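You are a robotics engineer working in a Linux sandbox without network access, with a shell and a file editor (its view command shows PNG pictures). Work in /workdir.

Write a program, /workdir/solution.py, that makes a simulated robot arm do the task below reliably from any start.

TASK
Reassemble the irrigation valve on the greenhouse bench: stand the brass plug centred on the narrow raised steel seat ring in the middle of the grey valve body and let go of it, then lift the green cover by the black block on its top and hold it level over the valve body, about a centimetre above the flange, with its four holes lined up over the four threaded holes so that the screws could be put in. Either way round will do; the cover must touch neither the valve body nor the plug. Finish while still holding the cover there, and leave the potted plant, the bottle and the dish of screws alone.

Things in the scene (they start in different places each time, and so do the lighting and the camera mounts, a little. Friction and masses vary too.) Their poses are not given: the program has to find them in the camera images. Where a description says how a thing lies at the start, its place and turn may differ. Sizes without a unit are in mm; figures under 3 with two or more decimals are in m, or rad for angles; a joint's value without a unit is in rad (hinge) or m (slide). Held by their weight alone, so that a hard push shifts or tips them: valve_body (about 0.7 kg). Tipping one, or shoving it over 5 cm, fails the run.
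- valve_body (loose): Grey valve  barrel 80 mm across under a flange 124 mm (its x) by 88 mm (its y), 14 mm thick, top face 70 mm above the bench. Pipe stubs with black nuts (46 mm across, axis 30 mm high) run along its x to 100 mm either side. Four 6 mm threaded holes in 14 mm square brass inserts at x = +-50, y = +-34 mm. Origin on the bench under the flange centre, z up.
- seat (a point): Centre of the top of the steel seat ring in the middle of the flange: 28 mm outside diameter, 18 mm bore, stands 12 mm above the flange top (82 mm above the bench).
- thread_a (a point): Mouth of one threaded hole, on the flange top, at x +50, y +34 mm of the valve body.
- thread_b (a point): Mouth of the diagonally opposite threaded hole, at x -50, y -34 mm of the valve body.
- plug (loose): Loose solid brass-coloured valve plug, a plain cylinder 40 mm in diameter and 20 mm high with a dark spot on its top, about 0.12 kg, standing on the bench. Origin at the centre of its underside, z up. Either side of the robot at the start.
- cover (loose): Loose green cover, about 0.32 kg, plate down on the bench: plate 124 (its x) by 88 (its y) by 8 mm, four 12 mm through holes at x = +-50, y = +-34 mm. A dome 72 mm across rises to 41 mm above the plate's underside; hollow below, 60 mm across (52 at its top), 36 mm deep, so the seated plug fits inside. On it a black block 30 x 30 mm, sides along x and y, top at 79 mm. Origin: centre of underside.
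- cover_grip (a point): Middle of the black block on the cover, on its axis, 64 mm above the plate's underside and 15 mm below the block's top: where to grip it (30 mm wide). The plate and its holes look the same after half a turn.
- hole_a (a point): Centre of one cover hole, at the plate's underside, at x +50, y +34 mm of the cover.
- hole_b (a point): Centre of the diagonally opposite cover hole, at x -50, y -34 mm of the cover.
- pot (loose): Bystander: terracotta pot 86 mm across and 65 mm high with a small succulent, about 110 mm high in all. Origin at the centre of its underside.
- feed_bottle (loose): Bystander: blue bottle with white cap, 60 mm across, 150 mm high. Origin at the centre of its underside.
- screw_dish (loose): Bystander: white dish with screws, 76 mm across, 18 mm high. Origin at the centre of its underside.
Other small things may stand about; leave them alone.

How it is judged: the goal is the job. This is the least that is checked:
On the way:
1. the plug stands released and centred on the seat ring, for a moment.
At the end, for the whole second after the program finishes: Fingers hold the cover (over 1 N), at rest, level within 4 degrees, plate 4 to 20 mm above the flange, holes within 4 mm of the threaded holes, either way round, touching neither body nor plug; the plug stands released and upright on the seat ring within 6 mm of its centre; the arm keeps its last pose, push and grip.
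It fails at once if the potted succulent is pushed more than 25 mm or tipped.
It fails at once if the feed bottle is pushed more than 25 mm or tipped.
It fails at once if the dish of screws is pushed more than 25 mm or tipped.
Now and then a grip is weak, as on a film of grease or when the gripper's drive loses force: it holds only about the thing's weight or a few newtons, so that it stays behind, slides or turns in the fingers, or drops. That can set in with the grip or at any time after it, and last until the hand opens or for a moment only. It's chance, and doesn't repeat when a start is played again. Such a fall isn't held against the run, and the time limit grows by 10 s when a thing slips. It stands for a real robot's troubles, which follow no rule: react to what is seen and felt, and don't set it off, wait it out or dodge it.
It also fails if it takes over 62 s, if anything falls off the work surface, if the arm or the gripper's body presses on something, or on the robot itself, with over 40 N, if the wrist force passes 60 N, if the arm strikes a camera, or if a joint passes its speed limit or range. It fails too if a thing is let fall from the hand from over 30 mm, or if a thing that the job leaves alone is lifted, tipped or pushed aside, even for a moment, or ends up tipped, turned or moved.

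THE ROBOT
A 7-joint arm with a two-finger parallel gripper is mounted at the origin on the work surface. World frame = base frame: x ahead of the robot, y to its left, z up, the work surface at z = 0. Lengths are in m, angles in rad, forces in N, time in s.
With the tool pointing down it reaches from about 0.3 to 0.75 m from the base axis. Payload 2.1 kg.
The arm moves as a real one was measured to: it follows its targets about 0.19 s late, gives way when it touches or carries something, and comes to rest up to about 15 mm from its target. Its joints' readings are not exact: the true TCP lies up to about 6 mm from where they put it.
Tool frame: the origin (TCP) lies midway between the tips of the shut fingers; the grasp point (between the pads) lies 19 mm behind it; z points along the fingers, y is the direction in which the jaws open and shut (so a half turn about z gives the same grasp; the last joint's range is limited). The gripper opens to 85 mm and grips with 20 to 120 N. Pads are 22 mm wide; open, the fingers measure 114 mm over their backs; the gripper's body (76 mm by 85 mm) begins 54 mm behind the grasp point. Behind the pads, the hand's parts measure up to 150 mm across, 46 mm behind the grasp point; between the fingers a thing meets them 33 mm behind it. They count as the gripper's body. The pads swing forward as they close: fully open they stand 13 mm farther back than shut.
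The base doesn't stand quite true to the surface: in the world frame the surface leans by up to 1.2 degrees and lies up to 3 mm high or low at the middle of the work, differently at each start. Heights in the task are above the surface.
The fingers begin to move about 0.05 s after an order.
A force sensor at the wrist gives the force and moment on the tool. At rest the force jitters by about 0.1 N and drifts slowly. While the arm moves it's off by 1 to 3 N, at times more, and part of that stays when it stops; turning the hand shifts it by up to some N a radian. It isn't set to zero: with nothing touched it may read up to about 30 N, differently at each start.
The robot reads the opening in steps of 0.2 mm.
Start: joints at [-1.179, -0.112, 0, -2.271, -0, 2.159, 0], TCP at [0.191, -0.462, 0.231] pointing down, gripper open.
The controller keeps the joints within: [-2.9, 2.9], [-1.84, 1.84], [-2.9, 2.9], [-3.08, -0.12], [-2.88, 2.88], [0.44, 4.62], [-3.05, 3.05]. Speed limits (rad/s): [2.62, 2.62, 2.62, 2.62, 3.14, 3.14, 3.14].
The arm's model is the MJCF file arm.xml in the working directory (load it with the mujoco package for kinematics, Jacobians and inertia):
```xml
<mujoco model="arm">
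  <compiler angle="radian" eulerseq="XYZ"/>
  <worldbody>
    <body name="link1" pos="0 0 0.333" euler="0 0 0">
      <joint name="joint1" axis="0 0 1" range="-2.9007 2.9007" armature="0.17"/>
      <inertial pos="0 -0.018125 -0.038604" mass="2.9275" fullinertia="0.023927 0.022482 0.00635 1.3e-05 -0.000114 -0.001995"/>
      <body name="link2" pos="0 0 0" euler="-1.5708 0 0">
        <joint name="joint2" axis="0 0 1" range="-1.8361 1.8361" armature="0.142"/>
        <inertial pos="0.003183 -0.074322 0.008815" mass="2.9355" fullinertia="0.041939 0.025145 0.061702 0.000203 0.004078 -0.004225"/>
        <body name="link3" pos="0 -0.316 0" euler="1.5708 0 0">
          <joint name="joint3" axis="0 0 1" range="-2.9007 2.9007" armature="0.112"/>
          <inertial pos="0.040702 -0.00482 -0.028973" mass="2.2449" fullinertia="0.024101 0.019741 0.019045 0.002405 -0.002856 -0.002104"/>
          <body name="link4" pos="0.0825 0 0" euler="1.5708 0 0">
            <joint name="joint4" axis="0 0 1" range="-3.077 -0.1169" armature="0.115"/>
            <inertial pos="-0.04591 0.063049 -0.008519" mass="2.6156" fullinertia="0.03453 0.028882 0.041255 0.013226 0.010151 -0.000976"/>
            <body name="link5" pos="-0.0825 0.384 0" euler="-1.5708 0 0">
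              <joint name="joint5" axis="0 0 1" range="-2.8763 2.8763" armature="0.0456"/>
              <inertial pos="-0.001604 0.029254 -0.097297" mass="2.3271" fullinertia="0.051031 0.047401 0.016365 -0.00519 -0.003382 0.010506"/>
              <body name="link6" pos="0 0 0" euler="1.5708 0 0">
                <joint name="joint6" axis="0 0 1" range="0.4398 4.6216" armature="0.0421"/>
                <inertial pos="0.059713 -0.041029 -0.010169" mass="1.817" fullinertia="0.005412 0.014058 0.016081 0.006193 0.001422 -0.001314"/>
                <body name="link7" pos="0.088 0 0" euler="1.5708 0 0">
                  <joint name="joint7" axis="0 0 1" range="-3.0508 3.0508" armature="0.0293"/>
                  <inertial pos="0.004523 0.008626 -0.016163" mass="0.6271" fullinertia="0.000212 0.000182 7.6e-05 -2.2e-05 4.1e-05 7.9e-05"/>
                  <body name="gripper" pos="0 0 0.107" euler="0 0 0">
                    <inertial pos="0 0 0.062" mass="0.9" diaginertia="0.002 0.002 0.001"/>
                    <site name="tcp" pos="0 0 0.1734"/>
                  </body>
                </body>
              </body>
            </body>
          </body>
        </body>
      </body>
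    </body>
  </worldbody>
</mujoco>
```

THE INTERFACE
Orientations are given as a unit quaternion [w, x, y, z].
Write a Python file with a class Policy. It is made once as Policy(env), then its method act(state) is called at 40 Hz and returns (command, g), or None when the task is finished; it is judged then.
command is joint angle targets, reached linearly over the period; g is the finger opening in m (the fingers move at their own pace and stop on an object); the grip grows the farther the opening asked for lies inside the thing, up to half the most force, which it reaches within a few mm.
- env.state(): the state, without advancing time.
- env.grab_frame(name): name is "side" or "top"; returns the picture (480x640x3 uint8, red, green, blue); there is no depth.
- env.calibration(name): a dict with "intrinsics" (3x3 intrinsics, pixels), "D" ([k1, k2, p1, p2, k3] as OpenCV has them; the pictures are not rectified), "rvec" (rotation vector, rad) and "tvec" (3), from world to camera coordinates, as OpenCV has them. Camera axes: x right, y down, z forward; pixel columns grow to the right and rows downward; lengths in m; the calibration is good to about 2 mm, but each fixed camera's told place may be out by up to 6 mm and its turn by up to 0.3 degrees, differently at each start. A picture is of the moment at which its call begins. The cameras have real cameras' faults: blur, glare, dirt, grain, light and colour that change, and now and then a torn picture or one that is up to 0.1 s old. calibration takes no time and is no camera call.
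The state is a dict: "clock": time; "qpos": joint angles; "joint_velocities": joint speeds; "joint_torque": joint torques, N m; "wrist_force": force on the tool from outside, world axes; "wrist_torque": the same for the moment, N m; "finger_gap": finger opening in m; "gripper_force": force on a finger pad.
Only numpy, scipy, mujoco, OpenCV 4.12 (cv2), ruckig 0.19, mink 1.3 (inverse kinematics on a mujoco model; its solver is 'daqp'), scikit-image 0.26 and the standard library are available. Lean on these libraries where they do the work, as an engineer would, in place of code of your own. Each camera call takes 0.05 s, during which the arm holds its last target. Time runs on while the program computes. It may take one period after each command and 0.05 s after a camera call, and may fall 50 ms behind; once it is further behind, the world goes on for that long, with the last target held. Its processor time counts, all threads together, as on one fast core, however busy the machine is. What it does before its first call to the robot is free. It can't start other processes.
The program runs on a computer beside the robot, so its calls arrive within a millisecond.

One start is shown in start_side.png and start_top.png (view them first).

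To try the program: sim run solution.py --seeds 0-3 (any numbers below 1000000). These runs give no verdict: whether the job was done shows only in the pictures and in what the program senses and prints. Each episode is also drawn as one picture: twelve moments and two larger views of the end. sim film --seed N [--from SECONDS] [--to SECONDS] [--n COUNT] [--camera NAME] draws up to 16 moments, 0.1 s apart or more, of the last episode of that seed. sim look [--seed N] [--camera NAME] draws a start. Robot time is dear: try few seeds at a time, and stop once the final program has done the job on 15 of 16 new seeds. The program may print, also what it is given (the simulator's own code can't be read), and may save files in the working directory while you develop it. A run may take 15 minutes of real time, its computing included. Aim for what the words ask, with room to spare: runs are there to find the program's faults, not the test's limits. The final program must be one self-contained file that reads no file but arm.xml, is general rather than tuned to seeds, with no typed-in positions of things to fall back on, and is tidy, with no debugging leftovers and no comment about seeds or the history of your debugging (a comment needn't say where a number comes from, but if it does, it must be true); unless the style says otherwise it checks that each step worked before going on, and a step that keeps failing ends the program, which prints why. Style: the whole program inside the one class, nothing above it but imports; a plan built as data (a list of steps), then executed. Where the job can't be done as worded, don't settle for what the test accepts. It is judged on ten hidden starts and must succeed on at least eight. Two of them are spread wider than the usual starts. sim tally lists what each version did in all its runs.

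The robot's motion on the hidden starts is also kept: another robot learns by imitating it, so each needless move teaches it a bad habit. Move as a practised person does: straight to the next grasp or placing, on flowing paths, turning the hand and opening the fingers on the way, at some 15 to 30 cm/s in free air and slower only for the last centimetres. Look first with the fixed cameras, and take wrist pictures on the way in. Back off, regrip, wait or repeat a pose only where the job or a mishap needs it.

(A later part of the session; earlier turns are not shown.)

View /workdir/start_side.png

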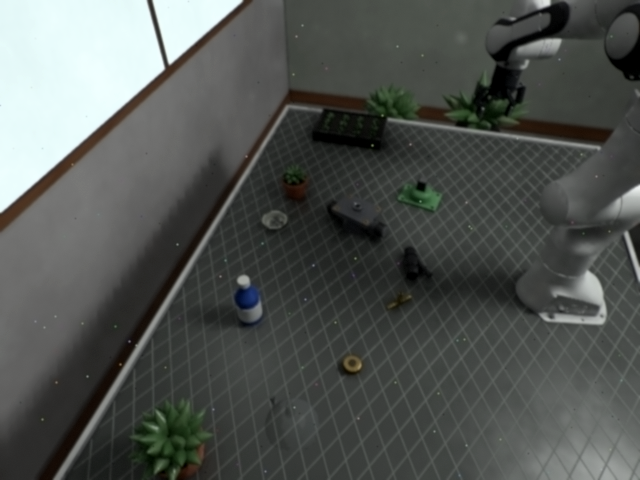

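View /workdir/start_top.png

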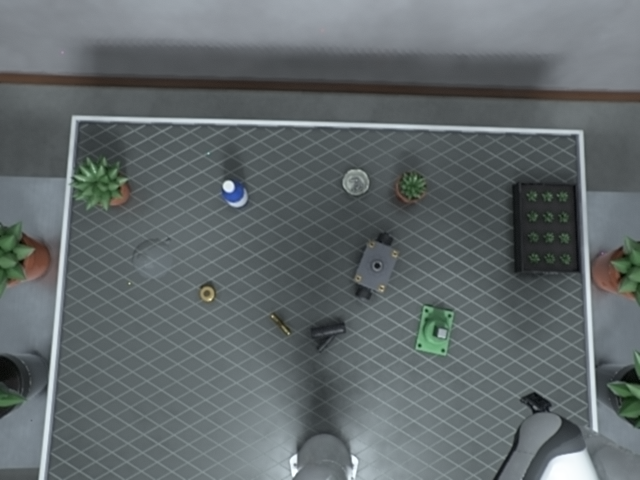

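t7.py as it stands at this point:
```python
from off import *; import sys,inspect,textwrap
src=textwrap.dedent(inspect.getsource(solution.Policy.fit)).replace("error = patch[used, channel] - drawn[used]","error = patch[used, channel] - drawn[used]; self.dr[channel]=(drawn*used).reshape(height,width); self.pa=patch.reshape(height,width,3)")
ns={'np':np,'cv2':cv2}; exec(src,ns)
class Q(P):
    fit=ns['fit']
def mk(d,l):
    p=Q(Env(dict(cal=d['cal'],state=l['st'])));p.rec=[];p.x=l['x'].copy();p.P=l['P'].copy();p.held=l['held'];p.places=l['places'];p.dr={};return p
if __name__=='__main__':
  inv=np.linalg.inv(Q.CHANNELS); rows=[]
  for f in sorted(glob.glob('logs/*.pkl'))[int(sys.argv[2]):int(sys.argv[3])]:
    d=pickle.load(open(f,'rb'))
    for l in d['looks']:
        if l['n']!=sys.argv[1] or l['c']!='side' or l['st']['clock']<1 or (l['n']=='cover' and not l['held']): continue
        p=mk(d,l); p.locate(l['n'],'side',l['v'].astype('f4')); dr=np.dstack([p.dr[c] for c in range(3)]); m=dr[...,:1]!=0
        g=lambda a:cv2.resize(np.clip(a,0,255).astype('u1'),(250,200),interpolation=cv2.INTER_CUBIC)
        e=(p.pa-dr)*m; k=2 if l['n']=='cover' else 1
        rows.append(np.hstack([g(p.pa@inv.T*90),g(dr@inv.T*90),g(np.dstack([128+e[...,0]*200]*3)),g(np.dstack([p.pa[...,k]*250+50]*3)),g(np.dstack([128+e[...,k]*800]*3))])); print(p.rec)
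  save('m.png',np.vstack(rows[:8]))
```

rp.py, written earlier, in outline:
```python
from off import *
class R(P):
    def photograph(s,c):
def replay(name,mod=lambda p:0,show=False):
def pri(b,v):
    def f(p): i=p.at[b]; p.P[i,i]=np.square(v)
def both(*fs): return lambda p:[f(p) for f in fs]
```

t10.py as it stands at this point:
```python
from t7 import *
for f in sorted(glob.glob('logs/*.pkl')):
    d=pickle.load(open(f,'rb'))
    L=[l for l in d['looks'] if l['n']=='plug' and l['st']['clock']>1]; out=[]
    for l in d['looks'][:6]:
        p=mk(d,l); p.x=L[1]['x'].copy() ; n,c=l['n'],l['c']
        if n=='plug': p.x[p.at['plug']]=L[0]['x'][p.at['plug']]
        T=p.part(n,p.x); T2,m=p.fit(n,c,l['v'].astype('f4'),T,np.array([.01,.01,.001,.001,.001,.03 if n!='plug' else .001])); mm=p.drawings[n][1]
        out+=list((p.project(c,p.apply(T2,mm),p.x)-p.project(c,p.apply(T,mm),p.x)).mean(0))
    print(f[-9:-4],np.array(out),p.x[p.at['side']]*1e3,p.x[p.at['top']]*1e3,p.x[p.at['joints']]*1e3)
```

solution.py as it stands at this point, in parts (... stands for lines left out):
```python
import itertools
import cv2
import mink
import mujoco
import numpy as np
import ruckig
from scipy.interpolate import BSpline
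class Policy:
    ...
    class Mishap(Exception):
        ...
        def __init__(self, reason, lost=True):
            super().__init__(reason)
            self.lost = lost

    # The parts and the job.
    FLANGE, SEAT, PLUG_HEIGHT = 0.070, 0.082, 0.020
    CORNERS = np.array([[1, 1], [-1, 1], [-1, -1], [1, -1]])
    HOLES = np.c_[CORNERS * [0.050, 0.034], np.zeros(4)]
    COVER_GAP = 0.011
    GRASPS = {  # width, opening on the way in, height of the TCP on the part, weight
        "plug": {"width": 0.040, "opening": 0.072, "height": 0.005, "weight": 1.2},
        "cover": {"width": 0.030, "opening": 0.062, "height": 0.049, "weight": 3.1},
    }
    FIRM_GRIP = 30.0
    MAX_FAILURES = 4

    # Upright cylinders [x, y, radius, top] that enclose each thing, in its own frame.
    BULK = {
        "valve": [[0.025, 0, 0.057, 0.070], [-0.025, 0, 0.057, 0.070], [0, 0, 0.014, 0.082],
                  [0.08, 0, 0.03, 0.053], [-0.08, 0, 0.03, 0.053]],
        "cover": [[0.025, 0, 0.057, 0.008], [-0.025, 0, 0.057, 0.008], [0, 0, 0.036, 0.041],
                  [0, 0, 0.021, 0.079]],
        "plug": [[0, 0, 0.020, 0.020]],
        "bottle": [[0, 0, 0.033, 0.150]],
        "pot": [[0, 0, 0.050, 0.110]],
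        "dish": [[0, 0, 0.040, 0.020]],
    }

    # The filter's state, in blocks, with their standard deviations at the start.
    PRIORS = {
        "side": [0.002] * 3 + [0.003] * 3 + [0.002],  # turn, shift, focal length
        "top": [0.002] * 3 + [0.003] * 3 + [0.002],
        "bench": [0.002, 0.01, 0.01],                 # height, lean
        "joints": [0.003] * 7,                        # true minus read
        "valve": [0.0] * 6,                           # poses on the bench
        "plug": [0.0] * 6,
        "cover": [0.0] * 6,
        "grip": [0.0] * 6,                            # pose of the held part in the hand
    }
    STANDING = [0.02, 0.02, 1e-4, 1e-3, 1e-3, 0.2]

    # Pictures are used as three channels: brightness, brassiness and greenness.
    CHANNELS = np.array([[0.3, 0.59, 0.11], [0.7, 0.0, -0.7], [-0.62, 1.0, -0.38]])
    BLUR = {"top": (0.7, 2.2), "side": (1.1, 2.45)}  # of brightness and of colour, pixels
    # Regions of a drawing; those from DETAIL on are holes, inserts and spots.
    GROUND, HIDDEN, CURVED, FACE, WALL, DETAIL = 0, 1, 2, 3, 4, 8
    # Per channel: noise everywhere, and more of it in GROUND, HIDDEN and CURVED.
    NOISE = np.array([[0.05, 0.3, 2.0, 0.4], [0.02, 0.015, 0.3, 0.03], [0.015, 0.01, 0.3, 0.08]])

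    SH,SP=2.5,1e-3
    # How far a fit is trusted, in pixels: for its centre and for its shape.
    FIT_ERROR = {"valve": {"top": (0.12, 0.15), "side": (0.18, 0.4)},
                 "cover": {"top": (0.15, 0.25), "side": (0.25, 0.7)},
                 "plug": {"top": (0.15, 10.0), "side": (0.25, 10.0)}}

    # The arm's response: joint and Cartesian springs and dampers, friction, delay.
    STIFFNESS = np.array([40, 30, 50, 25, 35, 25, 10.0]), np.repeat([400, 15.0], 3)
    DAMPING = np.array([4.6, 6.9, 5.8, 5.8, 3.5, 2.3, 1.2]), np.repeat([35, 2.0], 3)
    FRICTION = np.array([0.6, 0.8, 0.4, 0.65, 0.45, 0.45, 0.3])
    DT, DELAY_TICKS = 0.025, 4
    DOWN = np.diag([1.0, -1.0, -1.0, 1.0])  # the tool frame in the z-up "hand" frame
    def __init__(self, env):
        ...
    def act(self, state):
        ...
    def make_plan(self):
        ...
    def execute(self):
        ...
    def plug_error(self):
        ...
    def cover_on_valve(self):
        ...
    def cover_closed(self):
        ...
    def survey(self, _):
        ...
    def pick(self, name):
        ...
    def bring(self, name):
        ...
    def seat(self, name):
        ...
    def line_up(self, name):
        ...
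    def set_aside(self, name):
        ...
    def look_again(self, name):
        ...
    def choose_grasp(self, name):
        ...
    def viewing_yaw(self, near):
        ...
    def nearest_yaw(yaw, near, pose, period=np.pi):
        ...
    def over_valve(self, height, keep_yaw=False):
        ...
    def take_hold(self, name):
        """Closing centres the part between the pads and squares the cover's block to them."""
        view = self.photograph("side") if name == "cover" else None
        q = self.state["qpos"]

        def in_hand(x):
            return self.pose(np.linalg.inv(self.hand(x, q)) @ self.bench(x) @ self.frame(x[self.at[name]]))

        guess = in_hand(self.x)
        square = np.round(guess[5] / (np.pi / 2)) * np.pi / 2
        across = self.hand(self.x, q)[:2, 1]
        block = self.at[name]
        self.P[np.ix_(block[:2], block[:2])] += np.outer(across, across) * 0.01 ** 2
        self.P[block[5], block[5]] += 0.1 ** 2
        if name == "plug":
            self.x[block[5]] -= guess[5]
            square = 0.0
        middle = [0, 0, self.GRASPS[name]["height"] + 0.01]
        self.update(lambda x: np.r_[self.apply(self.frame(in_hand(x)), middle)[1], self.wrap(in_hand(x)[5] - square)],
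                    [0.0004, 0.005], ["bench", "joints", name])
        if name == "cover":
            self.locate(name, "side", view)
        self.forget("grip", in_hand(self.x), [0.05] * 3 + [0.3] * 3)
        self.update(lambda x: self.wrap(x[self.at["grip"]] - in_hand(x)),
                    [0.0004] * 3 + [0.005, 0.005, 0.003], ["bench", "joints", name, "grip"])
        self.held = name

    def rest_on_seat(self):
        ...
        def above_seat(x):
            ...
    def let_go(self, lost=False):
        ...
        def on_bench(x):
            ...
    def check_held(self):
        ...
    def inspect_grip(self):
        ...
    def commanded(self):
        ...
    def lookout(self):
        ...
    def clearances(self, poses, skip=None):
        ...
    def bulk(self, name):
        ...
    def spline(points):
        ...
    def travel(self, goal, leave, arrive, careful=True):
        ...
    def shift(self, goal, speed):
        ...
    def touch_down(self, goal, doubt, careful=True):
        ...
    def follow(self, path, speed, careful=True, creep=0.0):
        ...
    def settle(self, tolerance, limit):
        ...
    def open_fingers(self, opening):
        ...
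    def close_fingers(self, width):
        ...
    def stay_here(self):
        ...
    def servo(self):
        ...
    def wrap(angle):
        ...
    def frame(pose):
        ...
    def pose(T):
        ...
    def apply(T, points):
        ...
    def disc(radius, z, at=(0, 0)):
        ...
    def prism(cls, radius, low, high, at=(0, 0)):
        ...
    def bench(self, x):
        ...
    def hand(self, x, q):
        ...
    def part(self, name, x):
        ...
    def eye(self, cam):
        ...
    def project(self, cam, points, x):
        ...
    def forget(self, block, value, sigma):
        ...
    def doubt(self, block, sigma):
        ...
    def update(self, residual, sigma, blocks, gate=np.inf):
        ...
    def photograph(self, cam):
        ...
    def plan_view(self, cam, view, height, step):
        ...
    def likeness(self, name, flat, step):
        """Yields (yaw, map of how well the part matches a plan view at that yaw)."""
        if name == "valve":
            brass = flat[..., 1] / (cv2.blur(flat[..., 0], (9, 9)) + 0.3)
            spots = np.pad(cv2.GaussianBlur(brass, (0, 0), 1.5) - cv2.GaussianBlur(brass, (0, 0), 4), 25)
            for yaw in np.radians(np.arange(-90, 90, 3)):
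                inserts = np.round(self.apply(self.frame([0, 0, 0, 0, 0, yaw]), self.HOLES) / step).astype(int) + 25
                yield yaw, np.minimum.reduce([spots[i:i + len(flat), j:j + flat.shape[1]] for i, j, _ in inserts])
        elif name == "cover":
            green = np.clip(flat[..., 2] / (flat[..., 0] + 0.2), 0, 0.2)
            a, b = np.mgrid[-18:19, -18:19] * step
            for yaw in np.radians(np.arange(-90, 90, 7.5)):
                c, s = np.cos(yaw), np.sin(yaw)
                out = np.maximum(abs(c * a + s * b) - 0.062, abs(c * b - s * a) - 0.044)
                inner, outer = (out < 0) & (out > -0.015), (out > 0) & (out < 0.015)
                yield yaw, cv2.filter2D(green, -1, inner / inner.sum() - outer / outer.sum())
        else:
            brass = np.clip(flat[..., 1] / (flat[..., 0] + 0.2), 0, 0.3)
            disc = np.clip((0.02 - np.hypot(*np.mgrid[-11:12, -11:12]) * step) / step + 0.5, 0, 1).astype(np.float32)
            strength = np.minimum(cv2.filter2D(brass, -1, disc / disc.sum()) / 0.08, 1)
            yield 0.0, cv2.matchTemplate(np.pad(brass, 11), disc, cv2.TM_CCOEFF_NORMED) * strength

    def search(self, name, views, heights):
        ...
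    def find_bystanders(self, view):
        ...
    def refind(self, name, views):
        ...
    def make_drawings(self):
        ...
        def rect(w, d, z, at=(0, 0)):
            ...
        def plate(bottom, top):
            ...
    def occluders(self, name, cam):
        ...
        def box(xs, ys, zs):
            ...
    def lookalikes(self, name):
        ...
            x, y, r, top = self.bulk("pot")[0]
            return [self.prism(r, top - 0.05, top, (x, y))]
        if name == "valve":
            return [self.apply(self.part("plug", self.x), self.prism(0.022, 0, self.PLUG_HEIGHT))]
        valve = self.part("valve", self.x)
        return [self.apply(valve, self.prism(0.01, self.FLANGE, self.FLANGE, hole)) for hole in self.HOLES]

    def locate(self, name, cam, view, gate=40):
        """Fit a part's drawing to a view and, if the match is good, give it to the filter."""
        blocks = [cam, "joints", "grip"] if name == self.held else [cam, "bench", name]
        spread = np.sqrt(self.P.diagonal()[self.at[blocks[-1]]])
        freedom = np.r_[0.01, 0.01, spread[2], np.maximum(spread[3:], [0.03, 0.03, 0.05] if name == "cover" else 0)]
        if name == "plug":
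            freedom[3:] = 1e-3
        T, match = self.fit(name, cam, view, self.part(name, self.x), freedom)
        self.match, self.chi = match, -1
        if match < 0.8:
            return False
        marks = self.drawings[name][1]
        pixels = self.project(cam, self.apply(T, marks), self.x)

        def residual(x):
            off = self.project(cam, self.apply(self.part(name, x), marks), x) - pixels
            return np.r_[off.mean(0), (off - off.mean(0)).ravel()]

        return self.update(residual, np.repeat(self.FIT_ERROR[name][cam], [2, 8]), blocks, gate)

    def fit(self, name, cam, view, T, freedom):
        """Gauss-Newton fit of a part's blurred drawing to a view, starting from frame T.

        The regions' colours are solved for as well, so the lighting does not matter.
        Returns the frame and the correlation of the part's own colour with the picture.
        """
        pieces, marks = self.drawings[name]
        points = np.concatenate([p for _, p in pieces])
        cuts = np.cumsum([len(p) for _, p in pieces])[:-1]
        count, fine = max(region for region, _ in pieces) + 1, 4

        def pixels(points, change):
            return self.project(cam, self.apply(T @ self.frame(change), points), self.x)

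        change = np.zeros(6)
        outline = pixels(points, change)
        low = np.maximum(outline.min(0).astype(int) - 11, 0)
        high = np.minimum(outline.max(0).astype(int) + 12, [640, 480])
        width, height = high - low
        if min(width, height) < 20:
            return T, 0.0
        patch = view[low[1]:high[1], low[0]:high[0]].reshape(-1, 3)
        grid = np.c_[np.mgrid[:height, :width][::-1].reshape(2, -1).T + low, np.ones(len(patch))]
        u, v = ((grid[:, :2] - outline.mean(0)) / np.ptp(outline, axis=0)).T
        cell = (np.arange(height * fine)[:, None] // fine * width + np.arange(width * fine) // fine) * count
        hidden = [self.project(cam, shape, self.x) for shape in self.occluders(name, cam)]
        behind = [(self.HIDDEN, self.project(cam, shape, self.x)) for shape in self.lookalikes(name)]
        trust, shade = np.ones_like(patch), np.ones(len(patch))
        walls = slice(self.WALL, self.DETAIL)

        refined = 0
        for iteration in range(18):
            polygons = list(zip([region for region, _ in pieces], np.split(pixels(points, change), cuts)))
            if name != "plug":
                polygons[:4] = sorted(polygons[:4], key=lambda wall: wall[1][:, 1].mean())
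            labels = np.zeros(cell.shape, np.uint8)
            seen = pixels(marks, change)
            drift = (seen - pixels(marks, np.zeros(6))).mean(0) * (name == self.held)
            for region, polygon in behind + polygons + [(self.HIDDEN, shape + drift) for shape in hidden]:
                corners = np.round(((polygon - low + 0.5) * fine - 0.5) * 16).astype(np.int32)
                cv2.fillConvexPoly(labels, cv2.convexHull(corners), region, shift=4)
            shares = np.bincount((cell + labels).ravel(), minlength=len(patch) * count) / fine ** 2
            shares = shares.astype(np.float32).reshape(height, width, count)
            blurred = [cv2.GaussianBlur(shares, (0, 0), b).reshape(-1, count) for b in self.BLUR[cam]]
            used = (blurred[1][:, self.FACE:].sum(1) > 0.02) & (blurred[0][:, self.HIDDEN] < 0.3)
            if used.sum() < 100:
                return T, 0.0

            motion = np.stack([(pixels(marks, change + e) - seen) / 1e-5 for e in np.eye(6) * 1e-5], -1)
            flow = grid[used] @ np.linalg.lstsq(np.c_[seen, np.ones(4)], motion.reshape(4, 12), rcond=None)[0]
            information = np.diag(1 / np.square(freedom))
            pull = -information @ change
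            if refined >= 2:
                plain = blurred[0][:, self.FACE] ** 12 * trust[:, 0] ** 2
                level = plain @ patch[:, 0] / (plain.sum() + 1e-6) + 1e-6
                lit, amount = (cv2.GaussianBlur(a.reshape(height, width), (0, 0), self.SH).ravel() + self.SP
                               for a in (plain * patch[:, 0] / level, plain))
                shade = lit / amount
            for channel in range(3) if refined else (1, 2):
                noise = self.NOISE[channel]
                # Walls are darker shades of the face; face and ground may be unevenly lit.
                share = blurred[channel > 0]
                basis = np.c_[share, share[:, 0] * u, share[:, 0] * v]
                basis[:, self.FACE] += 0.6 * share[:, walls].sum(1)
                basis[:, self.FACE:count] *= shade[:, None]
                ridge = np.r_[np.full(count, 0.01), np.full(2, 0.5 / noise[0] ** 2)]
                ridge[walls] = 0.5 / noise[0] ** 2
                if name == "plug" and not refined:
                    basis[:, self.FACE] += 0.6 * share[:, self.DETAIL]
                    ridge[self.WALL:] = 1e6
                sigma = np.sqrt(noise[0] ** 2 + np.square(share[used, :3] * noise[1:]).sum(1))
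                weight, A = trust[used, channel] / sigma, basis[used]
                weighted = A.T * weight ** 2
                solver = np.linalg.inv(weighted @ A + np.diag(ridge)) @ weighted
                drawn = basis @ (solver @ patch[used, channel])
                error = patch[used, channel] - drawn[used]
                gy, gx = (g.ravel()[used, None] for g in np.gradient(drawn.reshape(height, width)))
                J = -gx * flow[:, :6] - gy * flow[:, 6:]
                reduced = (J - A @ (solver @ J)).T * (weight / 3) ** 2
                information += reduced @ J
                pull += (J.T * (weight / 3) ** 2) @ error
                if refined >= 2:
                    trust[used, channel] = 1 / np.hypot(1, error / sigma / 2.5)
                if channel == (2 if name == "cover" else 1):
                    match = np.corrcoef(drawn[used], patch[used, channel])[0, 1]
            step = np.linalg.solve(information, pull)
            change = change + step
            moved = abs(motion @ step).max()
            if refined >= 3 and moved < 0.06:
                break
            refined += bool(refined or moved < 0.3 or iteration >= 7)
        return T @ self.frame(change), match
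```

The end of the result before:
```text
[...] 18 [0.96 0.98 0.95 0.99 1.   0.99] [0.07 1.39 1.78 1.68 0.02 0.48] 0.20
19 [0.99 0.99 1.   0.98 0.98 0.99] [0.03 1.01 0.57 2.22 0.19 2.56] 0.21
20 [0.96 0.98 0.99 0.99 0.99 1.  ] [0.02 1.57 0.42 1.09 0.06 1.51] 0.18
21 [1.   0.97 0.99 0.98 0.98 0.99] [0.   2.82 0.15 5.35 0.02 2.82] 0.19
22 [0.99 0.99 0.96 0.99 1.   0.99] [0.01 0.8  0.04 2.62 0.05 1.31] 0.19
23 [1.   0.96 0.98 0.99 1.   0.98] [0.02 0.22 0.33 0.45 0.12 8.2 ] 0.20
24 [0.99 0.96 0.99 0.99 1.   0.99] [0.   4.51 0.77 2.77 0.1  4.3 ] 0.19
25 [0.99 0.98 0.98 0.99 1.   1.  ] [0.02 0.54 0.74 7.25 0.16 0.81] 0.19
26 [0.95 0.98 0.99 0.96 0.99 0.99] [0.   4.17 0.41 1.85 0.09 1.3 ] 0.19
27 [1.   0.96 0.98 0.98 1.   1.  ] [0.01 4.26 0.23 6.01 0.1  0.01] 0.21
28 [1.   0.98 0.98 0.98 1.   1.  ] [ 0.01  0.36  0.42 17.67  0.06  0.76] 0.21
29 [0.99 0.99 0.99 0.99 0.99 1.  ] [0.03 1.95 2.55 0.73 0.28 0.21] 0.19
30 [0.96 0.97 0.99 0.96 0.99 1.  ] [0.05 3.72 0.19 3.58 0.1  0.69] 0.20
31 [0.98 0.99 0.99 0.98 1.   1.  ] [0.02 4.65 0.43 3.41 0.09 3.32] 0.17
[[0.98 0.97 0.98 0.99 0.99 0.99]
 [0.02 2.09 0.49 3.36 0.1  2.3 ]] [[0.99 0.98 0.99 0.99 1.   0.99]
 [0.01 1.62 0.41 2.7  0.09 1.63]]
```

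```bash
cd /workdir; python - <<'E'
s=open('solution.py').read()
def rep(a,b):
    global s
    assert s.count(a)==1,(s.count(a),a); s=s.replace(a,b)
rep("        return T @ self.frame(change), match\n","""        centre = motion.mean(0)
        self.unsure = np.sqrt((centre @ np.linalg.solve(information, centre.T)).diagonal())
        return T @ self.frame(change), match
""")
open('solution.py','w').write(s)
E
cat > t16.py <<'E'
from t7 import *
DS=[pickle.load(open(f,'rb')) for f in sorted(glob.glob('logs/*.pkl'))[:8]]
def tilt(name,mod=lambda p:0,show=False):
  E=[]
  for d in DS:
    for l in d['looks']:
        if l['held']=='cover':
            p=mk(d,l); mod(p); T0=p.part('cover',d['looks'][-1]['x']); T,m=p.fit('cover','side',l['v'].astype('f4'),T0,np.array([.01,.01,.002,.05,.05,.05]))
            E.append(np.r_[cv2.Rodrigues(T[:3,:3]@T0[:3,:3].T)[0].ravel()*57,p.unsure])
  E=np.array(E)
  if show: print(E)
  print(name,E.mean(0),E.std(0))
tilt('base',show=True)
def hole(z,r):
    def f(p):
        for k in range(4): p.drawings['cover'][0][5+k]=(8,p.disc(r,z,p.HOLES[k]))
    return f
tilt('hole z7',hole(.007,.006));tilt('hole r5',hole(.008,.005))
def nz(k,v):
    def f(p): p.NOISE=p.NOISE.copy(); p.NOISE[k]=v
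    return f
tilt('chroma weak',nz((slice(1,3),0),.05)); tilt('bg lum .15',nz((0,1),.15)); tilt('curved',nz((2,3),.2)); tilt('sh',lambda p:setattr(p,'SH',1.7))
tilt('blur',lambda p:setattr(p,'BLUR',{'side':(1.1,2.8)}))
for d in DS:
    o=[]
    for l in d['looks']:
        p=mk(d,l); p.locate(l['n'],l['c'],l['v'].astype('f4')); o.append(p.unsure.max())
    print(np.array(o))
E
OMP_NUM_THREADS=1 python t16.py
```

```text
[[-0.16 -0.26  1.17  0.07  0.12]
 [-0.26  0.13  0.67  0.07  0.12]
 [-0.83  1.43 -0.27  0.09  0.08]
 [-0.6   0.48  0.23  0.09  0.09]
 [ 0.11 -2.66  0.37  0.06  0.1 ]
 [ 1.93 -1.7   1.21  0.06  0.1 ]
 [-0.61  0.46  0.03  0.11  0.08]
 [-1.4   0.48  0.02  0.11  0.08]
 [-2.59  1.42 -1.87  0.12  0.1 ]
 [-0.02  0.71  0.37  0.11  0.1 ]
 [ 0.03  0.59  0.2   0.11  0.11]
 [-2.19  0.88 -1.29  0.09  0.09]
 [-1.14  0.18  1.26  0.06  0.09]
 [-2.3  -0.43  1.14  0.06  0.09]
 [-0.96  0.07 -0.26  0.12  0.11]
 [-0.27 -1.51  1.11  0.12  0.12]]
base [-0.7   0.02  0.25  0.09  0.1 ] [1.07 1.09 0.87 0.02 0.01]
hole z7 [-0.65  0.02  0.26  0.09  0.1 ] [1.12 1.09 0.86 0.02 0.01]
hole r5 [-0.72  0.07  0.21  0.09  0.1 ] [0.89 0.99 0.78 0.02 0.01]
chroma weak [ 0.19 -0.36  0.55  0.15  0.16] [1.55 0.72 0.5  0.03 0.02]
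bg lum .15 [-0.8   0.02  0.27  0.09  0.1 ] [1.03 1.05 0.83 0.02 0.01]
curved [-0.66  0.02  0.26  0.09  0.1 ] [1.05 1.04 0.8  0.02 0.01]
sh [-0.85 -0.01  0.22  0.09  0.1 ] [1.02 1.07 0.89 0.02 0.01]
blur [-0.33 -0.03  0.27  0.09  0.1 ] [1.26 1.05 0.85 0.02 0.01]
[0.09 0.14 0.09 0.08 0.1  1.87 0.14 0.12 0.09 0.12 0.12]
[0.07 0.12 0.07 0.09 0.06 0.15 0.12 0.09 0.12 0.08 0.09]
[0.07 0.1  0.06 0.1  0.06 0.08 0.16 0.12 0.11 0.1  0.1 ]
[0.06 0.11 0.06 0.12 0.05 0.06 0.13 0.12 0.12 0.11 0.11]
[0.08 0.08 0.06 0.11 0.08 0.07 0.15 0.12 0.12 0.12 0.11]
[0.06 0.12 0.05 0.05 0.07 0.16 0.16 0.13 0.23 0.11 0.09]
[0.07 0.08 0.08 0.08 0.05 0.12 0.18 0.1  0.11 0.09 0.09]
[0.06 0.1  0.06 0.14 0.06 0.06 0.19 0.13 0.14 0.11 0.12]
```

```bash
cd /workdir; python - <<'E'
s=open('solution.py').read()
def rep(a,b):
    global s
    assert s.count(a)==1,(s.count(a),a); s=s.replace(a,b)
a=s.index("    def locate(self"); b=s.index("    def fit(self")
s=s[:a]+'''    def locate(self, name, cam, view, gate=30, least=0.8):
        """Fit a part's drawing to a view and, if the match is good, give it to the filter."""
        blocks = [cam, "joints", "grip"] if name == self.held else [cam, "bench", name]
        freedom = np.r_[0.01, 0.01, np.sqrt(self.P.diagonal()[self.at[blocks[-1]]][2:])]
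        T, match, unsure = self.fit(name, cam, view, self.part(name, self.x), freedom)
        self.match, self.chi = match, -1
        if not match > least:
            return False
        marks = self.drawings[name][1]
        pixels = self.project(cam, self.apply(T, marks), self.x)

        def residual(x):
            off = self.project(cam, self.apply(self.part(name, x), marks), x) - pixels
            return np.r_[off.mean(0), (off - off.mean(0)).ravel()]

        return self.update(residual, np.hypot(np.repeat(self.FIT_ERROR[name][cam], [2, 8]), unsure), blocks, gate)

'''+s[b:]
rep("""        self.unsure = np.sqrt((centre @ np.linalg.solve(information, centre.T)).diagonal())
        return T @ self.frame(change), match
""","""        return T @ self.frame(change), match, np.sqrt((centre @ np.linalg.solve(information, centre.T)).max())
""")
s=s.replace("return T, 0.0\n","return T, 0.0, np.inf\n")
rep("""        Returns the frame and the correlation of the part's own colour with the picture.
""","""        Returns the frame, the correlation of the part's own colour with the picture,
        and the standard deviation of the fit in pixels.
""")
rep('''        view = self.photograph("side") if name == "cover" else None
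''','')
rep('''        if name == "cover":
            self.locate(name, "side", view)
''','')
rep('''{"top": (0.12, 0.15), "side": (0.18, 0.4)}''','''{"top": (0.1, 0.15), "side": (0.15, 0.4)}''')
rep('''{"top": (0.15, 0.25), "side": (0.25, 0.7)}''','''{"top": (0.12, 0.25), "side": (0.22, 1.0)}''')
rep('''{"top": (0.15, 10.0), "side": (0.25, 10.0)}''','''{"top": (0.12, 10.0), "side": (0.22, 10.0)}''')
open('solution.py','w').write(s)
E
sed -i 's/T,m=s.fit(n,.top.,v,T0/T,m,_=s.fit(n,"top",v,T0/' dev_tail.py
OMP_NUM_THREADS=1 python -c "
from rp import *
replay('base',show=True)
replay('joints5',pri('joints',[.005]*7)); replay('joints2',pri('joints',[.002]*7))
c=[.003]*3+[.004]*3+[.004]; replay('camwide',both(pri('side',c),pri('top',c)))
c=[.0015]*3+[.003]*3+[.0001]; replay('camtight',both(pri('side',c),pri('top',c)))
"
```

```text
[[-0.79  0.07  0.62  0.63 -0.08  0.22 -0.89 -0.18  0.44]
 [ 1.94 -1.12  0.02 -0.46  0.16  0.67 -1.21 -1.71  0.11]
 [-1.43  0.56 -0.37 -0.22 -0.27 -0.64  1.57 -0.45 -0.32]
 [-2.28  0.2  -2.18  0.63 -1.48 -0.97  0.47  0.91 -0.2 ]
 [ 0.12  0.66 -0.52  0.75 -0.11  0.42  0.6   0.37 -0.16]
 [-0.79 -1.07 -1.21 -0.45 -1.45 -0.12 -0.84 -0.59  0.03]
 [-0.5   0.34  1.34  0.38  0.24 -0.17  0.53  0.11 -0.06]
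 [-0.71  0.15 -2.99  0.54 -2.12 -0.64  0.7   2.03 -0.2 ]]
[[ 0.    4.33  0.24  2.35  0.11  0.15  2.64  0.51  0.51 11.33  0.68]
 [ 0.01  0.15  0.01  3.32  0.01  2.44  0.81  0.15  0.15  3.86  0.31]
 [ 0.01  0.71  0.15  0.18  0.04  0.09  0.13  1.85  1.85  3.4   0.63]
 [ 0.01  2.37  0.39  4.4   0.73  1.2   3.51  0.49  0.49  2.11  0.2 ]
 [ 0.01  0.66  0.1   3.34  0.31  0.9   3.24  0.08  0.08  2.57  0.62]
 [ 0.03  0.85  0.01  0.84  0.4   2.14  1.31  0.15  0.15  0.89  0.24]
 [ 0.03  1.21  0.22  0.13  0.24  0.72  2.27  1.5   1.5   0.98  0.73]
 [ 0.01  1.6   0.07  0.98  0.23  2.3   3.63  0.89  0.89  5.71  0.2 ]]
base           mean [-0.55 -0.03 -0.66  0.23 -0.64 -0.15  0.12  0.06 -0.04] rms [1.28 0.65 1.49 0.53 1.06 0.56 0.92 1.04 0.23] chi 13.0
joints5        mean [-0.65 -0.12 -0.63  0.18 -0.6  -0.2   0.39  0.21  0.02] rms [1.32 0.61 1.38 0.48 0.97 0.67 0.89 0.99 0.31] chi 11.3
joints2        mean [-0.46  0.03 -0.65  0.26 -0.64 -0.12 -0.08 -0.05 -0.09] rms [1.28 0.71 1.57 0.58 1.11 0.51 1.1  1.12 0.21] chi 14.4
camwide        mean [-0.48 -0.05 -0.62  0.22 -0.63 -0.15  0.02 -0.01 -0.07] rms [1.37 0.65 1.42 0.51 1.02 0.54 1.02 1.07 0.22] chi 10.3
camtight       mean [-0.53 -0.04 -0.67  0.23 -0.64 -0.15  0.17  0.11 -0.03] rms [1.17 0.65 1.51 0.55 1.06 0.56 0.88 1.01 0.24] chi 14.5
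```

```bash
cd /workdir; sed -n 1,520p solution.py
```

```text
import itertools

import cv2
import mink
import mujoco
import numpy as np
import ruckig
from scipy.interpolate import BSpline


class Policy:
    """Seats the plug on the valve, then holds the cover lined up over the flange.

    Drawings of the parts are fitted to the pictures. One Kalman filter joins these
    fits with what the fingers feel, and so also learns the errors of the cameras,
    the bench and the joint readings. The plan is a list of steps; after a mishap
    the robot looks again and makes a new list from what it sees.

    Poses are [x, y, z, tilt about x, tilt about y, yaw], or 4x4 frames (named T).
    """

    class Mishap(Exception):
        """A step did not work out; `lost` tells that the part has to be looked for again."""

        def __init__(self, reason, lost=True):
            super().__init__(reason)
            self.lost = lost

    # The parts and the job.
    FLANGE, SEAT, PLUG_HEIGHT = 0.070, 0.082, 0.020
    CORNERS = np.array([[1, 1], [-1, 1], [-1, -1], [1, -1]])
    HOLES = np.c_[CORNERS * [0.050, 0.034], np.zeros(4)]
    COVER_GAP = 0.011
    GRASPS = {  # width, opening on the way in, height of the TCP on the part, weight
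        "plug": {"width": 0.040, "opening": 0.072, "height": 0.005, "weight": 1.2},
        "cover": {"width": 0.030, "opening": 0.062, "height": 0.049, "weight": 3.1},
    }
    FIRM_GRIP = 30.0
    MAX_FAILURES = 4

    # Upright cylinders [x, y, radius, top] that enclose each thing, in its own frame.
    BULK = {
        "valve": [[0.025, 0, 0.057, 0.070], [-0.025, 0, 0.057, 0.070], [0, 0, 0.014, 0.082],
                  [0.08, 0, 0.03, 0.053], [-0.08, 0, 0.03, 0.053]],
        "cover": [[0.025, 0, 0.057, 0.008], [-0.025, 0, 0.057, 0.008], [0, 0, 0.036, 0.041],
                  [0, 0, 0.021, 0.079]],
        "plug": [[0, 0, 0.020, 0.020]],
        "bottle": [[0, 0, 0.033, 0.150]],
        "pot": [[0, 0, 0.050, 0.110]],
        "dish": [[0, 0, 0.040, 0.020]],
    }

    # The filter's state, in blocks, with their standard deviations at the start.
    PRIORS = {
        "side": [0.002] * 3 + [0.003] * 3 + [0.002],  # turn, shift, focal length
        "top": [0.002] * 3 + [0.003] * 3 + [0.002],
        "bench": [0.002, 0.01, 0.01],                 # height, lean
        "joints": [0.003] * 7,                        # true minus read
        "valve": [0.0] * 6,                           # poses on the bench
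        "plug": [0.0] * 6,
        "cover": [0.0] * 6,
        "grip": [0.0] * 6,                            # pose of the held part in the hand
    }
    STANDING = [0.02, 0.02, 1e-4, 1e-3, 1e-3, 0.2]

    # Pictures are used as three channels: brightness, brassiness and greenness.
    CHANNELS = np.array([[0.3, 0.59, 0.11], [0.7, 0.0, -0.7], [-0.62, 1.0, -0.38]])
    BLUR = {"top": (0.7, 2.2), "side": (1.1, 2.45)}  # of brightness and of colour, pixels
    # Regions of a drawing; those from DETAIL on are holes, inserts and spots.
    GROUND, HIDDEN, CURVED, FACE, WALL, DETAIL = 0, 1, 2, 3, 4, 8
    # Per channel: noise everywhere, and more of it in GROUND, HIDDEN and CURVED.
    NOISE = np.array([[0.05, 0.3, 2.0, 0.4], [0.02, 0.015, 0.3, 0.03], [0.015, 0.01, 0.3, 0.08]])

    SH,SP=2.5,1e-3
    # How far a fit is trusted, in pixels: for its centre and for its shape.
    FIT_ERROR = {"valve": {"top": (0.1, 0.15), "side": (0.15, 0.4)},
                 "cover": {"top": (0.12, 0.25), "side": (0.22, 1.0)},
                 "plug": {"top": (0.12, 10.0), "side": (0.22, 10.0)}}

    # The arm's response: joint and Cartesian springs and dampers, friction, delay.
    STIFFNESS = np.array([40, 30, 50, 25, 35, 25, 10.0]), np.repeat([400, 15.0], 3)
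    DAMPING = np.array([4.6, 6.9, 5.8, 5.8, 3.5, 2.3, 1.2]), np.repeat([35, 2.0], 3)
    FRICTION = np.array([0.6, 0.8, 0.4, 0.65, 0.45, 0.45, 0.3])
    DT, DELAY_TICKS = 0.025, 4
    DOWN = np.diag([1.0, -1.0, -1.0, 1.0])  # the tool frame in the z-up "hand" frame

    def __init__(self, env):
        cv2.setNumThreads(1)
        self.env = env
        self.model = mujoco.MjModel.from_xml_path("arm.xml")
        self.data = mujoco.MjData(self.model)
        self.ik = mink.Configuration(self.model)
        self.reach = mink.FrameTask("tcp", "site", 1.0, 1.0)
        self.elbow = mink.PostureTask(self.model, [0, 0, 0.05, 0, 0, 0, 0])
        self.elbow.set_target(np.zeros(7))
        self.drawings = self.make_drawings()

        ends = np.cumsum([len(s) for s in self.PRIORS.values()])
        self.at = {k: np.arange(e - len(s), e) for (k, s), e in zip(self.PRIORS.items(), ends)}
        self.x = np.zeros(ends[-1])
        self.P = np.diag(np.concatenate(list(self.PRIORS.values())) ** 2)
        self.places = {}    # bystanders' positions
        self.origins = {}   # where plug and cover stood at first
        self.held = None

        self.cameras = {name: env.calibration(name) for name in ("top", "side")}
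        self.state = env.state()
        self.start = self.hand(self.x, self.state["qpos"])
        self.opening = 0.085
        self.integral, self.sliding = np.zeros(7), np.zeros(7)
        self.force = np.array(self.state["wrist_force"])
        self.stay_here()
        self.program = self.execute()

    def act(self, state):
        self.state = state
        self.force += 0.5 * (state["wrist_force"] - self.force)
        if next(self.program, "done") == "done":
            return None
        return self.servo(), self.opening

    # ------------------------------------------------------------------ the plan

    def make_plan(self):
        """The steps that lead from the scene as last seen to the goal."""
        plan = []
        if self.cover_on_valve() and not self.cover_closed():
            return [(self.pick, "cover"), (self.set_aside, "cover"), (self.look_again, "plug")]
        if not self.cover_closed() and self.plug_error() > 0.003:
            plan += [(self.pick, "plug"), (self.bring, "plug"), (self.seat, "plug")]
        return plan + [(self.pick, "cover"), (self.bring, "cover"), (self.line_up, "cover")]

    def execute(self):
        failures = {}
        plan = [(self.survey, "scene")]
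        while True:
            step, name = plan.pop(0)
            try:
                yield from step(name)
            except self.Mishap as mishap:
                label = f"{step.__name__} {name}"
                failures[label] = failures.get(label, 0) + 1
                print(f"{self.state['clock']:.1f} s: {label}: {mishap}")
                if failures[label] == self.MAX_FAILURES:
                    print(f"Giving up: '{label}' keeps failing.")
                    return
                if step == self.survey:
                    plan = [(step, name)]
                else:
                    plan = [(self.set_aside, self.held)] if self.held else []
                    plan += [(self.look_again, name)] if mishap.lost else []
            else:
                if step == self.line_up:
                    return
            plan = plan or self.make_plan()

    def plug_error(self):
        """How far the plug is from standing centred on the seat."""
        off = (np.linalg.inv(self.part("valve", self.x)) @ self.part("plug", self.x))[:3, 3] - [0, 0, self.SEAT]
        return np.hypot(*off[:2]) + max(abs(off[2]) - 0.004, 0)

    def cover_on_valve(self):
        cover = self.x[self.at["cover"]]
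        return cover[2] > 0.01 or np.hypot(*cover[3:5]) > 0.1

    def cover_closed(self):
        """Whether the cover lies flat and centred on the flange, with the plug inside."""
        off = self.x[self.at["cover"]] - self.x[self.at["valve"]] - [0, 0, self.FLANGE, 0, 0, 0]
        return np.linalg.norm(off[:3]) < 0.005 and np.hypot(*off[3:5]) < 0.06

    # ----------------------------------------------------------------- the steps

    def survey(self, _):
        """Find everything from where the arm starts."""
        yield
        views = {cam: self.photograph(cam) for cam in self.cameras}
        found = {name: self.search(name, {"top": views["top"]}, [0.0]) for name in ("valve", "cover", "plug")}
        for name, pose in found.items():
            self.forget(name, pose, self.STANDING)
        self.find_bystanders(views["top"])
        for name in found:
            seen = [self.locate(name, cam, view) for cam, view in views.items()]
            if not seen[0]:
                raise self.Mishap(f"cannot make out the {name}")
            self.origins[name] = self.x[self.at[name]]

    def pick(self, name):
        grasp = self.GRASPS[name]
        self.opening = grasp["opening"]
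        yield from self.travel(self.choose_grasp(name), leave=0.05, arrive=0.08)
        yield from self.settle(0.002, 0.3)
        for _ in range(3):
            yield from self.close_fingers(grasp["width"])
            if abs(self.state["finger_gap"] - grasp["width"]) > 0.004:
                raise self.Mishap(f"the fingers closed to {self.state['finger_gap'] * 1000:.0f} mm")
            self.take_hold(name)
            if self.state["gripper_force"] > self.FIRM_GRIP:
                return
            self.let_go()
            yield from self.open_fingers(grasp["width"] + 0.015)
        raise self.Mishap("the grip stays weak")

    def bring(self, name):
        """Carry the part to just above its place and see how it sits in the hand."""
        height = self.SEAT + (0.018 if name == "plug" else self.PLUG_HEIGHT + 0.022)
        if name == "cover" and self.cover_closed():
            return
        yield from self.travel(self.over_valve(height), leave=0.09, arrive=0.025)
        yield from self.settle(0.002, 0.3)
        self.inspect_grip()

    def seat(self, name):
        """Lower the plug until the ring bears it, let go, and check where it stands."""
        for _ in range(3):
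            yield from self.touch_down(self.over_valve(self.SEAT, keep_yaw=True), 0.006)
            self.rest_on_seat()
            if self.plug_error() < 0.002:
                break
            yield from self.shift(self.commanded() + [0, 0, 0.005, 0, 0, 0], 0.05)
        yield from self.open_fingers(0.066)
        self.let_go()
        if not self.locate(name, "side", self.photograph("side")):
            raise self.Mishap("the plug is not seen on the seat")
        if self.plug_error() > 0.003:
            raise self.Mishap(f"the plug stands {self.plug_error() * 1000:.1f} mm off centre", lost=False)

    def line_up(self, name):
        """Bring the cover to its final height and correct it until it is seen to be right."""
        for _ in range(4):
            yield from self.shift(self.over_valve(self.FLANGE + self.COVER_GAP), 0.08)
            yield from self.settle(0.0007, 0.8)
            self.inspect_grip()
            T = np.linalg.inv(self.part("valve", self.x)) @ self.part(name, self.x)
            holes = self.apply(T, self.HOLES)
            miss = np.linalg.norm(holes[:, :2] - np.sign(T[0, 0]) * self.HOLES[:, :2], axis=1).max()
            gaps = holes[:, 2] - self.FLANGE
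            if miss < 0.0015 and abs(gaps - self.COVER_GAP).max() < 0.003:
                print(f"Holding the cover {gaps.mean() * 1000:.1f} mm up, holes within {miss * 1000:.1f} mm (estimated).")
                return
        raise self.Mishap("the holes will not line up")

    def set_aside(self, name):
        """Put the held part back where it first stood, so that it can be gripped afresh."""
        place = self.bench(self.x) @ self.frame(self.origins[name])
        here = self.commanded()
        goal = self.pose(place @ np.linalg.inv(self.frame(self.x[self.at["grip"]])))
        goal[5] = self.nearest_yaw(goal[5], here[5], goal) if name == "cover" else here[5]
        if np.hypot(*(goal - here)[:2]) > 0.02:
            yield from self.travel(goal + [0, 0, 0.03, 0, 0, 0], leave=0.06, arrive=0.04, careful=False)
        yield from self.touch_down(goal, 0.025, careful=False)
        yield from self.open_fingers(self.GRASPS[name]["opening"])
        self.let_go()

    def look_again(self, name):
        """Find a part after a mishap: under the hand if it is there, else with the arm drawn back."""
        yield from self.open_fingers(self.GRASPS[name]["opening"])
        yield from self.settle(0.003, 0.2)
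        pose = self.x[self.at[name]]
        if abs(pose[2]) < 0.01 and np.hypot(*(self.commanded() - pose)[:2]) < 0.05:
            self.forget(name, pose * [1, 1, 0, 0, 0, 1], [0.004, 0.004, 1e-4, 1e-3, 1e-3, 0.05])
            if self.locate(name, "side", self.photograph("side")):
                return
        yield from self.travel(self.lookout(), leave=0.06, arrive=0.0, careful=False)
        yield from self.settle(0.003, 0.2)
        views = {cam: self.photograph(cam) for cam in self.cameras}
        self.refind("cover", views)
        if self.cover_on_valve():
            return
        self.refind("plug", views)
        self.forget("valve", self.x[self.at["valve"]], [0.005, 0.005, 1e-4, 1e-3, 1e-3, 0.05])
        if not any([self.locate("valve", cam, view) for cam, view in views.items()]):
            raise self.Mishap("cannot make out the valve")

    # ------------------------------------------------------ grasping and holding

    def choose_grasp(self, name):
        """The hand pose on a part that leaves the fingers room and needs least turning."""
        T = self.part(name, self.x)
        now = self.commanded()[5]
        if name == "plug":
            T = self.frame([*T[:3, 3], *self.x[self.at["bench"]][1:], 0])
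        step = np.pi / 18 if name == "plug" else np.pi / 2
        choices = []
        for turn in np.arange(0, 2 * np.pi, step):
            pose = self.pose(T @ self.frame([0, 0, self.GRASPS[name]["height"], 0, 0, turn]))
            pose[5] = self.nearest_yaw(pose[5], now, pose, 2 * np.pi)
            if name == "plug":
                later = self.viewing_yaw(pose[5])
            else:
                later = self.nearest_yaw(self.x[self.at["valve"]][5] + turn, pose[5], self.x[self.at["valve"]])
            room = self.clearances(pose[None], skip=name).min()
            cost = 0.5 * abs(pose[5] - now) + abs(later - pose[5]) + 200 * max(0.025 - room, 0)
            choices.append((cost, *pose))
        return np.array(min(choices)[1:])

    def viewing_yaw(self, near):
        """A yaw at which the side camera sees between the fingers when they are over the valve."""
        valve = self.x[self.at["valve"]]
        sight = self.eye("side") - valve[:3]
        square = self.nearest_yaw(np.arctan2(sight[1], sight[0]), near, valve)
        return np.clip(near, square - 0.2, square + 0.2)

    @staticmethod
    def nearest_yaw(yaw, near, pose, period=np.pi):
        """Of the yaws that are `period` apart, the closest that the last joint reaches at pose."""
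        yaws = yaw + period * np.arange(-4, 5)
        strain = np.maximum(abs(yaws - np.arctan2(pose[1], pose[0])) - 2.75, 0)
        return yaws[np.argmin(abs(yaws - near) + 100 * strain)]

    def over_valve(self, height, keep_yaw=False):
        """The hand pose that puts the held part level on the valve's axis at this height."""
        grip = self.frame(self.x[self.at["grip"]])
        T = self.part("valve", self.x) @ self.frame([0, 0, height, 0, 0, 0])
        now = self.commanded()[5]
        if self.held == "cover":
            goals = [self.pose(T @ self.frame([0, 0, 0, 0, 0, turn]) @ np.linalg.inv(grip)) for turn in (0, np.pi)]
            yaw = self.nearest_yaw(goals[0][5], now, goals[0])
            goal = max(goals, key=lambda g: np.cos(g[5] - yaw))
            return np.r_[goal[:5], yaw]
        goal = np.r_[0, 0, 0, self.x[self.at["bench"]][1:], now if keep_yaw else self.viewing_yaw(now)]
        goal[:3] = T[:3, 3] - (self.frame(goal) @ grip)[:3, 3]
        return goal

    def take_hold(self, name):
        """Closing centres the part between the pads and squares the cover's block to them."""
        q = self.state["qpos"]

        def in_hand(x):
            return self.pose(np.linalg.inv(self.hand(x, q)) @ self.bench(x) @ self.frame(x[self.at[name]]))

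        guess = in_hand(self.x)
        square = np.round(guess[5] / (np.pi / 2)) * np.pi / 2
        across = self.hand(self.x, q)[:2, 1]
        block = self.at[name]
        self.P[np.ix_(block[:2], block[:2])] += np.outer(across, across) * 0.01 ** 2
        self.P[block[5], block[5]] += 0.1 ** 2
        if name == "plug":
            self.x[block[5]] -= guess[5]
            square = 0.0
        middle = [0, 0, self.GRASPS[name]["height"] + 0.01]
        self.update(lambda x: np.r_[self.apply(self.frame(in_hand(x)), middle)[1], self.wrap(in_hand(x)[5] - square)],
                    [0.0004, 0.005], ["bench", "joints", name])
        self.forget("grip", in_hand(self.x), [0.05] * 3 + [0.3] * 3)
        self.update(lambda x: self.wrap(x[self.at["grip"]] - in_hand(x)),
                    [0.0004] * 3 + [0.005, 0.005, 0.003], ["bench", "joints", name, "grip"])
        self.held = name

    def rest_on_seat(self):
        """Contact tells the plug's height; if that is a surprise, it has slid in the fingers."""
        def above_seat(x):
            return (np.linalg.inv(self.bench(x)) @ self.part("plug", x))[2:3, 3] - self.SEAT

        if not self.update(above_seat, 0.0005, ["bench", "joints", "grip"], gate=9):
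            self.doubt("grip", [0.002, 0, 0.008])
            self.update(above_seat, 0.0005, ["bench", "joints", "grip"])

    def let_go(self, lost=False):
        """From here on the part rests where the hand left it, or, if lost, somewhere below."""
        name, self.held = self.held, None
        if name is None:
            return
        q = self.state["qpos"]

        def on_bench(x):
            return self.pose(np.linalg.inv(self.bench(x)) @ self.hand(x, q) @ self.frame(x[self.at["grip"]]))

        if not lost:
            self.forget(name, on_bench(self.x), [0.05] * 3 + [0.3] * 3)
            self.update(lambda x: self.wrap(x[self.at[name]] - on_bench(x)),
                        [0.0008, 0.0008, 0.0003, 0.005, 0.005, 0.01], ["bench", "joints", name, "grip"])

    def check_held(self):
        if self.held and self.state["finger_gap"] < self.GRASPS[self.held]["width"] - 0.005:
            self.let_go(lost=True)
            raise self.Mishap("it slipped out of the fingers")

    def inspect_grip(self):
        """Measure the held part with the side camera. A plug may have slid; the cover must not."""
        name = self.held
        view = self.photograph("side")
        self.check_held()
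        self.doubt("grip", [0.0003] * 3)
        if name == "plug":
            if self.locate(name, "side", view, gate=12):
                return
            self.doubt("grip", [0.002, 0, 0.008])
        if not self.locate(name, "side", view):
            raise self.Mishap("it has moved in the fingers")
        if name == "cover" and self.state["gripper_force"] < self.FIRM_GRIP:
            raise self.Mishap("the grip has gone weak")

    # -------------------------------------------------------------------- motion

    def commanded(self):
        """The hand's pose on the reference trajectory, with its yaw unwrapped by the joints."""
        q = self.trail[-1]
        pose = self.pose(self.hand(self.x, q))
        pose[5] = q[0] - q[6] + self.wrap(pose[5] - q[0] + q[6])
        return pose

    def lookout(self):
        """A pose beside the base from which the arm hides the bench from neither camera."""
        here = self.commanded()
        pose = np.r_[self.start[:3, 3], 0, 0, 0]
        pose[5] = self.nearest_yaw(here[5], here[5], pose)
        return pose

    def clearances(self, poses, skip=None):
        """Gaps [pose, piece of hand or load, piece of obstacle], all taken as upright cylinders."""
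        finger = self.opening / 2 + 0.006 if not self.held else 0.028
        pieces = [[0, s * finger, 0.0, 0.013] for s in (-1, 1)]
        pieces += [[0, s * 0.056, 0.045, 0.022] for s in (-1, 1)] + [[0, 0, 0.07, 0.047], [0, 0, 0.17, 0.09]]
        if self.held:
            grip = self.frame(self.x[self.at["grip"]])
            pieces += [[*self.apply(grip, [x, y, 0]), r] for x, y, r, _ in self.BULK[self.held][:2]]
        pieces = np.array(pieces)
        things = np.concatenate([self.bulk(name) for name in self.BULK if name not in (skip, self.held)])
        c, s = np.cos(poses[:, 5:]), np.sin(poses[:, 5:])
        px = poses[:, :1] + c * pieces[:, 0] - s * pieces[:, 1]
        py = poses[:, 1:2] + s * pieces[:, 0] + c * pieces[:, 1]
        beside = np.hypot(px[..., None] - things[:, 0], py[..., None] - things[:, 1]) - pieces[:, 3:] - things[:, 2]
        above = (poses[:, 2:3] + pieces[:, 2])[..., None] - things[:, 3]
        return np.maximum(beside, above)

    def bulk(self, name):
        """A thing's cylinders [x, y, radius, top] in the world."""
        if name in self.at:
            T = self.part(name, self.x)
        else:
            T = self.bench(self.x) @ self.frame([*self.places[name], 0, 0, 0, 0])
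        shape = np.array(self.BULK[name])
        tops = self.apply(T, shape[:, [0, 1, 3]])
        return np.c_[tops[:, :2], shape[:, 2], tops[:, 2]]

    @staticmethod
    def spline(points):
        n, k = len(points), min(3, len(points) - 1)
        return BSpline(np.r_[[0] * k, np.linspace(0, 1, n - k + 1), [1] * k], np.array(points), k)

    def travel(self, goal, leave, arrive, careful=True):
        """One flowing arc: up from the start, over whatever is between, down onto the goal."""
        start = self.commanded()
        up = np.eye(6)[2]
        axis = np.r_[self.frame(goal)[:3, 2], 0, 0, 0]
        span = np.hypot(*(goal - start)[:2])
        if span < 0.02 and start[2] > goal[2] - 0.01:
            middle = np.r_[goal[:2], max(start[2], goal[2]), goal[3:]]
            return (yield from self.follow(self.spline([start, middle, (middle + goal) / 2, goal]), 0.15, careful))
        leave *= start[2] < 0.2
        corner = min(0.15 / span, 0.38)
        for cruise, steep in itertools.product(np.arange(0.0, 0.31, 0.01), (False, True)):
            a, b = start + leave * up, goal + arrive * axis
            between = [a + f * (b - a) for f in (corner, 1 - corner)]
            for p in between:
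                p[2] = max(p[2], b[2], cruise)
                p[:2] *= max(1.0, 0.36 / np.hypot(*p[:2]))
            for p in (a, b):
                p[2] = max(p[2], cruise - 0.01)
            rise = [(start + a) / 2] * steep + [a] if leave else []
            fall = [b, (b + goal) / 2] if arrive else []
            path = self.spline([start, *rise, *between, *fall, goal])
            gaps = self.clearances(path(np.linspace(0, 1, 60)))
            if (gaps >= np.minimum(np.minimum(gaps[0], gaps[-1]) - 0.003, 0.02)).all():
                break
        yield from self.follow(path, 0.26, careful)

    def shift(self, goal, speed):
        """A short move that lines up first and then goes straight down or up."""
        start = self.commanded()
        lined = [np.r_[goal[:2], start[2] + f * (goal[2] - start[2]), goal[3:]] for f in (0.3, 0.65)]
        yield from self.follow(self.spline([start, *lined, goal]), speed)

    def touch_down(self, goal, doubt, careful=True):
        """Lower the load onto a surface expected at goal, creeping from `doubt` above it."""
        start = self.commanded()
        down = -np.eye(6)[2]
        lined = np.r_[goal[:2], (start[2] + goal[2]) / 2, goal[3:]]
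        path = self.spline([start, (start + 2 * lined) / 3, lined, goal, goal + 0.006 * down, goal + 0.012 * down])
        touched = yield from self.follow(path, 0.06, careful, creep=doubt + 0.012)
        if careful and not touched:
            raise self.Mishap("no contact was felt")

    def follow(self, path, speed, careful=True, creep=0.0):
        """Run along a path, braking if the load is lost or something is hit.

        With `creep`, that much of the end is taken slowly and a light touch from
        below ends the move; the result tells whether it did.
        """
        u = np.linspace(0, 1, 400)
        s = np.r_[0, np.cumsum(np.linalg.norm(np.diff(path(u), axis=0) * [1, 1, 1, 0.2, 0.2, 0.2], axis=1))]
        timer, now, then = ruckig.Ruckig(1, self.DT), ruckig.InputParameter(1), ruckig.OutputParameter(1)
        now.target_position, now.max_velocity = [s[-1]], [speed]
        now.max_acceleration, now.max_jerk = [0.6 if speed > 0.1 else 0.3], [3.0]
        offsets = self.x[self.at["joints"]]
        self.ik.update(self.trail[-1] + offsets)
        rest, trouble, result = self.force.copy(), None, ruckig.Result.Working
        while result == ruckig.Result.Working:
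            if creep and s[-1] - now.current_position[0] < creep + 0.003:
                now.max_velocity = [0.018]
            result = timer.update(now, then)
            then.pass_to_input(now)
            self.reach.set_target(mink.SE3.from_matrix(self.frame(path(np.interp(now.current_position[0], s, u))) @ self.DOWN))
            for _ in range(2):
                self.ik.integrate_inplace(mink.solve_ik(self.ik, [self.reach, self.elbow], 1.0, "daqp", damping=1e-8), 1.0)
            self.reference = self.ik.q - offsets
            yield
            push = self.force - rest
            if creep and push[2] > (1.6 if now.current_velocity[0] < 0.025 else 3.0):
                self.stay_here()
                return True
            if np.linalg.norm(push) > 16:
                self.stay_here()
                raise self.Mishap("the hand ran into something")
            try:
                self.check_held()
            except self.Mishap as mishap:
                trouble = mishap
                now.control_interface = ruckig.ControlInterface.Velocity
                now.max_acceleration, now.max_jerk = [1.2], [10.0]
        if trouble:
```

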